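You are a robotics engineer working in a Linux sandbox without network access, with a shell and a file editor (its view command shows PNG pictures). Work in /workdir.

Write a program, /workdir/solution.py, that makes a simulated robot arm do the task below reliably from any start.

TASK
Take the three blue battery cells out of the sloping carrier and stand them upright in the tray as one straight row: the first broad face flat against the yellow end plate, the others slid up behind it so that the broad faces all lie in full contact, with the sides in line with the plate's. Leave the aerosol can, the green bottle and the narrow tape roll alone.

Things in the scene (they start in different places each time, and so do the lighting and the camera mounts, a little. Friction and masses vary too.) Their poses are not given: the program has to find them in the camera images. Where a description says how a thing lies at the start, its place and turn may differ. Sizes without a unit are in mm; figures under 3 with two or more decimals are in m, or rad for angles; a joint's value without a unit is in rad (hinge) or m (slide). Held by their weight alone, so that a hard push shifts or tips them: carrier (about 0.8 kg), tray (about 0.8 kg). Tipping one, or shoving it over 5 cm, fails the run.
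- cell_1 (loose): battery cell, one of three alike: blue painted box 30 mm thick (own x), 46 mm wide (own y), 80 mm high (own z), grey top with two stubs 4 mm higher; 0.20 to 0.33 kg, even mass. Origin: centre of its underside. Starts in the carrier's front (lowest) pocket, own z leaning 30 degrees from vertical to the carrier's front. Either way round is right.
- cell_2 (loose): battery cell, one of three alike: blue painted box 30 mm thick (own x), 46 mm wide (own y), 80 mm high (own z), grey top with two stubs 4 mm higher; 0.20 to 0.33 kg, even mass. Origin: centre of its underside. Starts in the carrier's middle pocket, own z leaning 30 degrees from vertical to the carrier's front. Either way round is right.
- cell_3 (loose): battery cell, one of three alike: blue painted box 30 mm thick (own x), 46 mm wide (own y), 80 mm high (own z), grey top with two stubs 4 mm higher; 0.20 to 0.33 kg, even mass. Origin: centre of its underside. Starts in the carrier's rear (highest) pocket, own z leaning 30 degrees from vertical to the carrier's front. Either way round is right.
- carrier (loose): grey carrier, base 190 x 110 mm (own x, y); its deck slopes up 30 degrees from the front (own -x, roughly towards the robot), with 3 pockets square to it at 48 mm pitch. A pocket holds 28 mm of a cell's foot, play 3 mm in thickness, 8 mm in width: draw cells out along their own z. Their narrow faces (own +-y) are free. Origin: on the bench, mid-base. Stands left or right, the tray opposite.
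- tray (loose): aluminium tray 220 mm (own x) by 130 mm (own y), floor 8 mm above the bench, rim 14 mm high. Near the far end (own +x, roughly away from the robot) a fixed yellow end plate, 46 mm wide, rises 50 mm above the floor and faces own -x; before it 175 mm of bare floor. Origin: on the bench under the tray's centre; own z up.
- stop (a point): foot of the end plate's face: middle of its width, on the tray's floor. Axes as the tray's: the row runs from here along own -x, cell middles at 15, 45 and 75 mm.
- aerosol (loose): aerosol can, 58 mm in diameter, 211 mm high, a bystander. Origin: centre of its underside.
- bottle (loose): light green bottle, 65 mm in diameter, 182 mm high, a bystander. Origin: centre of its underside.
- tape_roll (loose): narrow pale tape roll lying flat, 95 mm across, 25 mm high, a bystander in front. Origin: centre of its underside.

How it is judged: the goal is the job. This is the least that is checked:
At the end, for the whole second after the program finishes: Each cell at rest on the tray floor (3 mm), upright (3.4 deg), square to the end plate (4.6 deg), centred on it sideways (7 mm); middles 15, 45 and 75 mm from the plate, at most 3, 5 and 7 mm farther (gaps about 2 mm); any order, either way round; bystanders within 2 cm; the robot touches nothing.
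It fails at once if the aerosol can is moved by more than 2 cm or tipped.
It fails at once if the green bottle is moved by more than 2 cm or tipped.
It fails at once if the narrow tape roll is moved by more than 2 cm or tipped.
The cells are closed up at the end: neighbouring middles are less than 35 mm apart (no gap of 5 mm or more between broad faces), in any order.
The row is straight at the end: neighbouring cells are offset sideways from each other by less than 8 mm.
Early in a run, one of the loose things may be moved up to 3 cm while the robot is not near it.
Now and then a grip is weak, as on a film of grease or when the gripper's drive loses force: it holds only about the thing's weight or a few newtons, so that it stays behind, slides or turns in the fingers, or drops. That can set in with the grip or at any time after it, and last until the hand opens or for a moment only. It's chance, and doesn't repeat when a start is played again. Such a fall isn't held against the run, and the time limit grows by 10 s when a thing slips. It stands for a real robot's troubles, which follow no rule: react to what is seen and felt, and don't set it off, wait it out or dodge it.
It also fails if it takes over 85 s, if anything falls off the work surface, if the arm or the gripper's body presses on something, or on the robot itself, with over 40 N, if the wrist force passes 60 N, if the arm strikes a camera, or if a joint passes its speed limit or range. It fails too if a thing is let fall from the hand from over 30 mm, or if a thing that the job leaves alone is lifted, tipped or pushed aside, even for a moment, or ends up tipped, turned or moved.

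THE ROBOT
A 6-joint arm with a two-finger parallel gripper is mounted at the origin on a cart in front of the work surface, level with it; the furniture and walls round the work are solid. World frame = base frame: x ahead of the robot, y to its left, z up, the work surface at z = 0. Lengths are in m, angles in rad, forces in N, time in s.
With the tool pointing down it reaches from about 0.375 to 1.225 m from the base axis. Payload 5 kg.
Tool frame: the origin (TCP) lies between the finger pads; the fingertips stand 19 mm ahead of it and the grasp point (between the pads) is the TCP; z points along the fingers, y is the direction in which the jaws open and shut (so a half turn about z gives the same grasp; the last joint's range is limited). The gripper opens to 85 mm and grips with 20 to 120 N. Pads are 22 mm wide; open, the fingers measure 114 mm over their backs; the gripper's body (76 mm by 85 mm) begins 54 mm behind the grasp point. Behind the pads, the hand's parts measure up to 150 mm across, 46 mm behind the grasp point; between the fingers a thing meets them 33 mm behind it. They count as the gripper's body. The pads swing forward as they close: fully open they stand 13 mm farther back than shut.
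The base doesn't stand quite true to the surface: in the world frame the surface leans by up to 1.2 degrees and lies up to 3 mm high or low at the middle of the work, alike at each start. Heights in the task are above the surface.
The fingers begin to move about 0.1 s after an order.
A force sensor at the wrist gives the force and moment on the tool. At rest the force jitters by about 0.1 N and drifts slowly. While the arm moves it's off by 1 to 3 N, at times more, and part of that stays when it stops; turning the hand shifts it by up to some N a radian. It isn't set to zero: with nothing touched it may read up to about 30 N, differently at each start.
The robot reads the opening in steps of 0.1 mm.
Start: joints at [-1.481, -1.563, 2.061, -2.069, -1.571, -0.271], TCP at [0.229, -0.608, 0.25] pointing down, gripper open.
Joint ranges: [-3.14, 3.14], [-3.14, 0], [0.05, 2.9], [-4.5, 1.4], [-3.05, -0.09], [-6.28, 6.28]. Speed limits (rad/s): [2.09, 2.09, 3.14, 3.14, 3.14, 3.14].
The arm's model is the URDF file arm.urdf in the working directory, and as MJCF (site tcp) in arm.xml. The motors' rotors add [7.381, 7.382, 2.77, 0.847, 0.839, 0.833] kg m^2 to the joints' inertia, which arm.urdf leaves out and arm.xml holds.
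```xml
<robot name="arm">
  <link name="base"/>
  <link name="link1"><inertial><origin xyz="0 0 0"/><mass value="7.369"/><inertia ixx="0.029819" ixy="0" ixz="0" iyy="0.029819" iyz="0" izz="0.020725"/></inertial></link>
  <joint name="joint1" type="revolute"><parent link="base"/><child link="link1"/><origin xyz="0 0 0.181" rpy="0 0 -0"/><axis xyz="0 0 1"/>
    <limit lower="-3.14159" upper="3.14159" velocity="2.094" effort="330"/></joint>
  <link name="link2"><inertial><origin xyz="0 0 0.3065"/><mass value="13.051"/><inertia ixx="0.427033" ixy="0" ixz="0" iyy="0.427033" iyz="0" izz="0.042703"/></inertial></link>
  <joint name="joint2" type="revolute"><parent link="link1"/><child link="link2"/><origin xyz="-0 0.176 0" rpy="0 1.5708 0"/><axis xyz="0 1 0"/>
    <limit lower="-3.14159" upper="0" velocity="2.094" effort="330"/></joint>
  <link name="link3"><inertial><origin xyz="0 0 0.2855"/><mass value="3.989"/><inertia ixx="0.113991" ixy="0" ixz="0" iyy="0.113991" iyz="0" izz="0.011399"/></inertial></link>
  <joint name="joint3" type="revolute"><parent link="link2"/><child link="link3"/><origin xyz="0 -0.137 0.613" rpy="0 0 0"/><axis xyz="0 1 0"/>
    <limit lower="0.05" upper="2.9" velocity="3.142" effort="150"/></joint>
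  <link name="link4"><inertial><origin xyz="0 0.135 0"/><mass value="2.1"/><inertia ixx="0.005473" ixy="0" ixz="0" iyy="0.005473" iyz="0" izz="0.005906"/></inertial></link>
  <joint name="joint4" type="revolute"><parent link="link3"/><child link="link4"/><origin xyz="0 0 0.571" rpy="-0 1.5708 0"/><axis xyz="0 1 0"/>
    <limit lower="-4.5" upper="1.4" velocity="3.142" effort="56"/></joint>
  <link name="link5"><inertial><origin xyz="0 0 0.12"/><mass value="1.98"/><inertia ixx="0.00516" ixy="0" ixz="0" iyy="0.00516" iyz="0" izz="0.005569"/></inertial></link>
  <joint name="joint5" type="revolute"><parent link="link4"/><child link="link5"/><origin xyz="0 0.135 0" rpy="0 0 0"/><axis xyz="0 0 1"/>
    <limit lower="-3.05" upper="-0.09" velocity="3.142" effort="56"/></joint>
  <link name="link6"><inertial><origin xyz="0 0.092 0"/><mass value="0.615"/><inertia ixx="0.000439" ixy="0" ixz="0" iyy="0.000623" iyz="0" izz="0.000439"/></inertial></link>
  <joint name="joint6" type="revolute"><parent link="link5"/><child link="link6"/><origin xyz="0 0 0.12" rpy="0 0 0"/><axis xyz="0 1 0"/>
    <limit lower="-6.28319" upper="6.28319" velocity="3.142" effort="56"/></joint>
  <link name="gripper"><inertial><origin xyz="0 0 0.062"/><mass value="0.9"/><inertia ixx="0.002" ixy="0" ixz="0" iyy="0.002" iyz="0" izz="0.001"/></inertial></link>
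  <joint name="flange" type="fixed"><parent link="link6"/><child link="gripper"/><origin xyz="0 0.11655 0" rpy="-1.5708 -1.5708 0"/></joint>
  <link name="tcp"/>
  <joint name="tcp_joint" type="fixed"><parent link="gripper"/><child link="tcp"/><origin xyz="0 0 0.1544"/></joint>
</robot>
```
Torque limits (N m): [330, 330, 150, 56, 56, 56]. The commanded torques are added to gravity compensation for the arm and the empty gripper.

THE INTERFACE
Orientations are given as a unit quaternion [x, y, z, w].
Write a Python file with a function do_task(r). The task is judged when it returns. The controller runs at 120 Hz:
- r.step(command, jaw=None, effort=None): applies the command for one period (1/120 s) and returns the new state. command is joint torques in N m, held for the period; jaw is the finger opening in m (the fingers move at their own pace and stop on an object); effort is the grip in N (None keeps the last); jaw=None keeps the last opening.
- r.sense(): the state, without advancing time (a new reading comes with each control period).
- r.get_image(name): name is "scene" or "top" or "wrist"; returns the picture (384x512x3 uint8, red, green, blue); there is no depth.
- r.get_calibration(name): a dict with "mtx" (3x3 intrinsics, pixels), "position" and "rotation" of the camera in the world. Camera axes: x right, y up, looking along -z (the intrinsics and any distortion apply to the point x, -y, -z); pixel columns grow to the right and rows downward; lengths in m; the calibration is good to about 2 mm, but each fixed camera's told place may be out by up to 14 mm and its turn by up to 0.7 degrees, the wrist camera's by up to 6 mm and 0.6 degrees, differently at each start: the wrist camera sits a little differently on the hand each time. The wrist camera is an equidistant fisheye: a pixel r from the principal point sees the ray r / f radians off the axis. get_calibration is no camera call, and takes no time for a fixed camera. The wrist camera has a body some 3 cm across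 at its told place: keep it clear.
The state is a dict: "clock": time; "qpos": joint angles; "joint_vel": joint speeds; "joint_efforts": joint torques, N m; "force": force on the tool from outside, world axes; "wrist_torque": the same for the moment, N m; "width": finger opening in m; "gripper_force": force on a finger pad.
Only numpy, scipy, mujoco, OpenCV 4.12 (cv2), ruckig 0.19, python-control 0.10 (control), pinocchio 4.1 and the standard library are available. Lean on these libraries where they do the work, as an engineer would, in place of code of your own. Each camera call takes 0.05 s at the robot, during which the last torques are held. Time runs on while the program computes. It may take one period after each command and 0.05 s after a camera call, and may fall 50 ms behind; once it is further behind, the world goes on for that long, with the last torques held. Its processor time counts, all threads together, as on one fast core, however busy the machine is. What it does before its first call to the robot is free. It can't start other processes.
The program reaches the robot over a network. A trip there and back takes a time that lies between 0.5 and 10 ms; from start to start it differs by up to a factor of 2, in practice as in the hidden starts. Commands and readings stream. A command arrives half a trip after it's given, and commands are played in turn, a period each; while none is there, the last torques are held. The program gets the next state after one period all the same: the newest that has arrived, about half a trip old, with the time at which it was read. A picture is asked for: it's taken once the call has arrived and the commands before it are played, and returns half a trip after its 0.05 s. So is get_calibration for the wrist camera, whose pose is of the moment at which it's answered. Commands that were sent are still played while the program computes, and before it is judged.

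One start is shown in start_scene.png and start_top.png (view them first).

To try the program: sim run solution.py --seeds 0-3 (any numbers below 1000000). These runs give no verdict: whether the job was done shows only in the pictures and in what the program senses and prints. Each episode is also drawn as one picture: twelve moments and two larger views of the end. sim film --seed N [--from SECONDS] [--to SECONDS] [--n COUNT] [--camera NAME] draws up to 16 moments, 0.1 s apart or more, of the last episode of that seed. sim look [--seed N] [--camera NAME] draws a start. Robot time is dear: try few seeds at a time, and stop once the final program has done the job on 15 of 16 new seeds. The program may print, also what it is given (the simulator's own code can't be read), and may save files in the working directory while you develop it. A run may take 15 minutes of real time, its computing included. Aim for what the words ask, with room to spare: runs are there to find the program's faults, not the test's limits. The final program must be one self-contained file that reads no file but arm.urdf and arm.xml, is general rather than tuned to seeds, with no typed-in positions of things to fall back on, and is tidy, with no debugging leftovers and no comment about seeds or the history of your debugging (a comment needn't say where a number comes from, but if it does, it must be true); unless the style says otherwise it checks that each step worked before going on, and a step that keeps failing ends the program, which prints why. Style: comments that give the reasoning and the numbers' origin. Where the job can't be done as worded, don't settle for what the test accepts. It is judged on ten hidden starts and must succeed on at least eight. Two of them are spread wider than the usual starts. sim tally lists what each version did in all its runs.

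View /workdir/start_scene.png

View /workdir/start_top.png

```bash
cd /workdir; ls -la; cat arm.xml; sim --help; nproc; python -V
```

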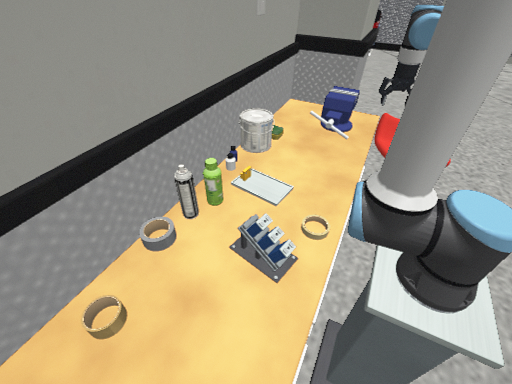

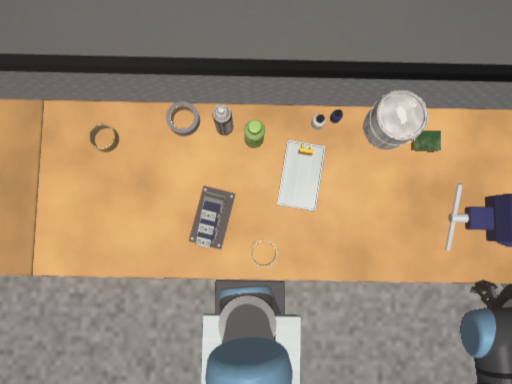

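```text
total 516
drwxr-xr-x  3 agent agent   4096 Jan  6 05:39 .
drwxr-xr-x 23 root  root    4096 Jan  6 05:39 ..
-rw-r--r--  1 agent agent   2861 Jan  1  1970 arm.urdf
-rw-r--r--  1 agent agent   1916 Jan  1  1970 arm.xml
drwxr-xr-x  2 agent agent   4096 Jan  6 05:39 pics
-rw-r--r--  1 agent agent 297544 Jan  1  1970 start_scene.png
-rw-r--r--  1 agent agent 208057 Jan  1  1970 start_top.png
<mujoco model="arm">
  <compiler angle="radian" eulerseq="XYZ"/>
  <worldbody>
    <body name="link1" pos="0 0 0.181" euler="0 0 -0">
      <joint name="joint1" axis="0 0 1" range="-3.14159 3.14159" armature="7.38"/>
      <inertial pos="0 0 0" mass="7.369" fullinertia="0.029819 0.029819 0.020725 0 0 0"/>
      <body name="link2" pos="-0 0.176 0" euler="0 1.5708 0">
        <joint name="joint2" axis="0 1 0" range="-3.14159 0" armature="7.38"/>
        <inertial pos="0 0 0.3065" mass="13.051" fullinertia="0.427033 0.427033 0.042703 0 0 0"/>
        <body name="link3" pos="0 -0.137 0.613" euler="0 0 0">
          <joint name="joint3" axis="0 1 0" range="0.05 2.9" armature="2.77"/>
          <inertial pos="0 0 0.2855" mass="3.989" fullinertia="0.113991 0.113991 0.011399 0 0 0"/>
          <body name="link4" pos="0 0 0.571" euler="-0 1.5708 0">
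            <joint name="joint4" axis="0 1 0" range="-4.5 1.4" armature="0.847"/>
            <inertial pos="0 0.135 0" mass="2.1" fullinertia="0.005473 0.005473 0.005906 0 0 0"/>
            <body name="link5" pos="0 0.135 0" euler="0 0 0">
              <joint name="joint5" axis="0 0 1" range="-3.05 -0.09" armature="0.839"/>
              <inertial pos="0 0 0.12" mass="1.98" fullinertia="0.00516 0.00516 0.005569 0 0 0"/>
              <body name="link6" pos="0 0 0.12" euler="0 0 0">
                <joint name="joint6" axis="0 1 0" range="-6.28319 6.28319" armature="0.833"/>
                <inertial pos="0 0.092 0" mass="0.615" fullinertia="0.000439 0.000623 0.000439 0 0 0"/>
                <body name="gripper" pos="0 0.11655 0" euler="-1.5708 -1.5708 0">
                  <inertial pos="0 0 0.062" mass="0.9" diaginertia="0.002 0.002 0.001"/>
                  <site name="tcp" pos="0 0 0.1544"/>
                </body>
              </body>
            </body>
          </body>
        </body>
      </body>
    </body>
  </worldbody>
</mujoco>usage: sim [-h] {run,look,film,tally} ...

positional arguments:
  {run,look,film,tally}

options:
  -h, --help            show this help message and exit
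4
Python 3.13.15
```

```bash
cd /workdir; for c in run look film tally; do sim $c --help; done; for s in 1 2 3 4 5 6; do sim look --seed $s; done; ls pics
```

```text
usage: sim run [-h] [--seeds SEEDS] [--film] program

positional arguments:
  program

options:
  -h, --help     show this help message and exit
  --seeds SEEDS
  --film
usage: sim look [-h] [--seed SEED] [--camera CAMERA]

options:
  -h, --help       show this help message and exit
  --seed SEED
  --camera CAMERA
usage: sim film [-h] [--seed SEED] [--from START] [--to STOP] [--n N]
                [--camera CAMERA]

options:
  -h, --help       show this help message and exit
  --seed SEED
  --from START
  --to STOP
  --n N
  --camera CAMERA
usage: sim tally [-h] [program]

positional arguments:
  program

options:
  -h, --help  show this help message and exit
picture: /workdir/pics/look_1.png
picture: /workdir/pics/look_2.png
picture: /workdir/pics/look_3.png
picture: /workdir/pics/look_4.png
picture: /workdir/pics/look_5.png
picture: /workdir/pics/look_6.png
look_1.png
look_2.png
look_3.png
look_4.png
look_5.png
look_6.png
```

```bash
cd /workdir; python -c "
import cv2,numpy as np
ims=[cv2.imread(f'pics/look_{i}.png') for i in range(1,7)]
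print(ims[0].shape)
cv2.imwrite('m.png',np.vstack([np.hstack(ims[i:i+2]) for i in (0,2,4)]))"
```

View /workdir/m.png

```text
(384, 512, 3)
```

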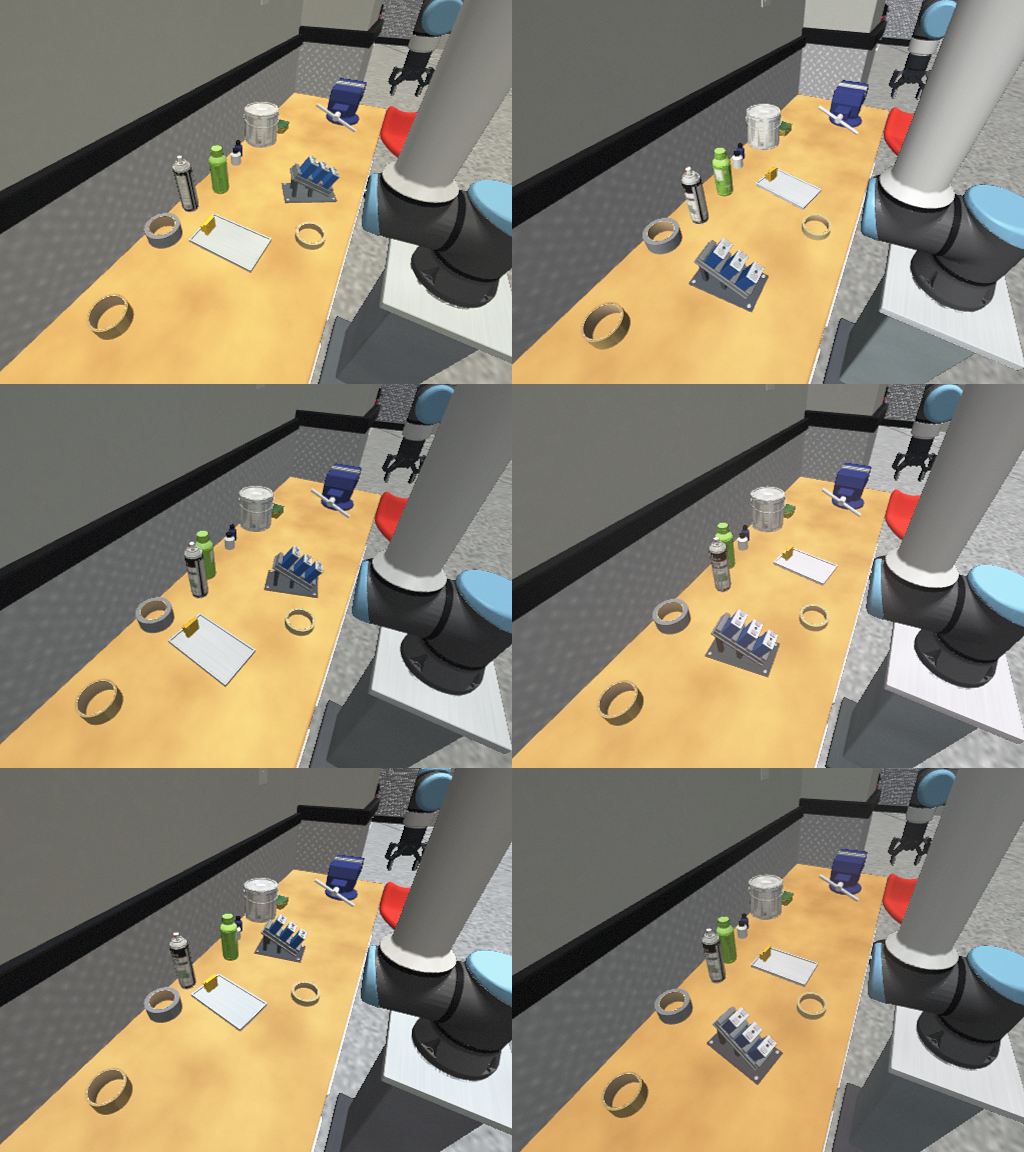

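```bash
cd /workdir; mkdir -p data; for s in 1 2 3 4 5 6 7 8 9; do sim look --seed $s --camera top; done >/dev/null; ls pics; cat > p0.py <<'E'
import numpy as np, cv2
def do_task(r):
    s=r.sense(); print(s)
    for n in ("scene","top","wrist"):
        print(n,r.get_calibration(n)); im=r.get_image(n); cv2.imwrite(f"data/s_{n}.png",im[...,::-1])
        print(r.sense()['clock'])
    for i in range(5): print(r.step(np.zeros(6)))
E
sim run p0.py --seeds 1
```

```text
look_1.png
look_10.png
look_11.png
look_12.png
look_13.png
look_14.png
look_15.png
look_2.png
look_3.png
look_4.png
look_5.png
look_6.png
look_7.png
look_8.png
look_9.png
seed 1: ran (1.52 s)
  peaks (forces smoothed over 0.04 s; joint_speed as a share of its limit): {'wrist_N': 0.41, 'joint_speed': 0.0}
  printed:
    {'clock': 0.0, 'qpos': array([-1.48099175, -1.56291153,  2.06203924, -2.06852481, -1.57079501,
           -0.27099619]), 'joint_vel': array([-0.00046568,  0.00048367, -0.00213419, -0.00011312,  0.00267557,
            0.0020655 ]), 'joint_efforts': array([-7.15214250e-01, -4.22430615e+01, -4.13363294e+01, -4.16704821e+00,
            1.98282558e-02,  6.22849795e-02]), 'force': array([  1.54614509, -10.05840898,  -4.53643476]), 'wrist_torque': array([0.03725671, 0.0063431 , 0.019132  ]), 'gripper_force': 0.0, 'width': 0.085432}
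    scene {'mtx': array([[255.16498057,   0.        , 252.12918636],
           [  0.        , 255.16498057, 195.33399256],
           [  0.        ,   0.        ,   1.        ]]), 'position': array([0.29915347, 0.57287551, 0.62238497]), 'rotation': array([-0.10690553,  0.39511234,  0.8880682 , -0.20926613])}
    0.0583
    top {'mtx': array([[425.51955864,   0.        , 251.43063738],
           [  0.        , 425.51955864, 188.94003676],
           [  0.        ,   0.        ,   1.        ]]), 'position': array([0.41094635, 0.0133925 , 1.37088124]), 'rotation': array([-0.03590969,  0.03617661,  0.712861  , -0.69945045])}
    0.1083
    wrist {'mtx': array([[297.31863964,   0.        , 256.82678247],
           [  0.        , 297.31863964, 195.89274228],
           [  0.        ,   0.        ,   1.        ]]), 'position': array([ 0.27352471, -0.67199649,  0.3728866 ]), 'rotation': array([ 0.02722002, -0.150027  ,  0.97216667, -0.17788462])}
    0.1667
    {'clock': 0.175, 'qpos': array([-1.48098868, -1.56290785,  2.06204617, -2.06852607, -1.57079453,
           -0.27099816]), 'joint_vel': array([-0.00083646, -0.00116406, -0.00019231, -0.0015384 ,  0.00023098,
           -0.00155084]), 'joint_efforts': array([-7.29953040e-01, -4.22678903e+01, -4.14670086e+01, -4.13997807e+00,
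            4.77444750e-03,  5.54705708e-02]), 'force': array([  1.587046  , -10.13241058,  -4.6940341 ]), 'wrist_torque': array([ 0.03219708, -0.00958872,  0.02025043]), 'gripper_force': 0.0, 'width': 0.085432}
    {'clock': 0.1833, 'qpos': array([-1.48099742, -1.5629158 ,  2.0620336 , -2.06852122, -1.57080736,
           -0.27099655]), 'joint_vel': array([ 0.00126337, -0.00081363, -0.00144952, -0.0002132 ,  0.00136885,
           -0.00215808]), 'joint_efforts': array([ -0.81912541, -42.32602133, -41.36756094,  -4.10270687,
            -0.06746476,   0.17876328]), 'force': array([ 1.61628348, -9.95132391, -4.42162254]), 'wrist_torque': array([ 0.02450551, -0.01713744,  0.02066331]), 'gripper_force': 0.0, 'width': 0.085432}
    {'clock': 0.1917, 'qpos': array([-1.48099864, -1.56290079,  2.06202112, -2.06852929, -1.57079794,
           -0.27099932]), 'joint_vel': array([ 1.07473460e-03,  1.06413016e-03,  1.15441103e-03,  1.25898394e-06,
           -6.88008974e-05, -1.94442894e-03]), 'joint_efforts': array([-7.49194831e-01, -4.23087556e+01, -4.15526936e+01, -4.11414586e+00,
           -3.81853074e-02, -8.94804272e-02]), 'force': array([  1.58437294, -10.05746125,  -4.59022089]), 'wrist_torque': array([ 0.02186225, -0.00691133,  0.01100907]), 'gripper_force': 0.0, 'width': 0.085432}
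    {'clock': 0.2, 'qpos': array([-1.48100657, -1.56291896,  2.06202819, -2.06852381, -1.57079089,
           -0.27099839]), 'joint_vel': array([-0.00135451,  0.00122492,  0.00216933,  0.00010105,  0.0017789 ,
            0.00077101]), 'joint_efforts': array([-8.10602854e-01, -4.23430360e+01, -4.13287471e+01, -4.15144686e+00,
           -9.97576098e-02, -1.01480435e-02]), 'force': array([  1.44862624, -10.11920991,  -4.69159704]), 'wrist_torque': array([0.0193529 , 0.00838134, 0.01741249]), 'gripper_force': 0.0, 'width': 0.085432}
    {'clock': 0.2083, 'qpos': array([-1.48099437, -1.56290201,  2.06202703, -2.06852977, -1.57081074,
           -0.27100437]), 'joint_vel': array([ 2.31153625e-03, -1.91192611e-03,  7.20361846e-05, -1.32385785e-03,
            2.13217782e-03,  4.69628485e-05]), 'joint_efforts': array([-7.70686943e-01, -4.23573293e+01, -4.14704396e+01, -4.07278105e+00,
           -2.73085751e-02, -8.94389296e-02]), 'force': array([  1.41342535, -10.01989177,  -4.56087763]), 'wrist_torque': array([ 0.02309322, -0.01127987,  0.03426254]), 'gripper_force': 0.0, 'width': 0.085432}
seed 1 drawn, picture: /workdir/pics/film_1_1.png
1 run
```

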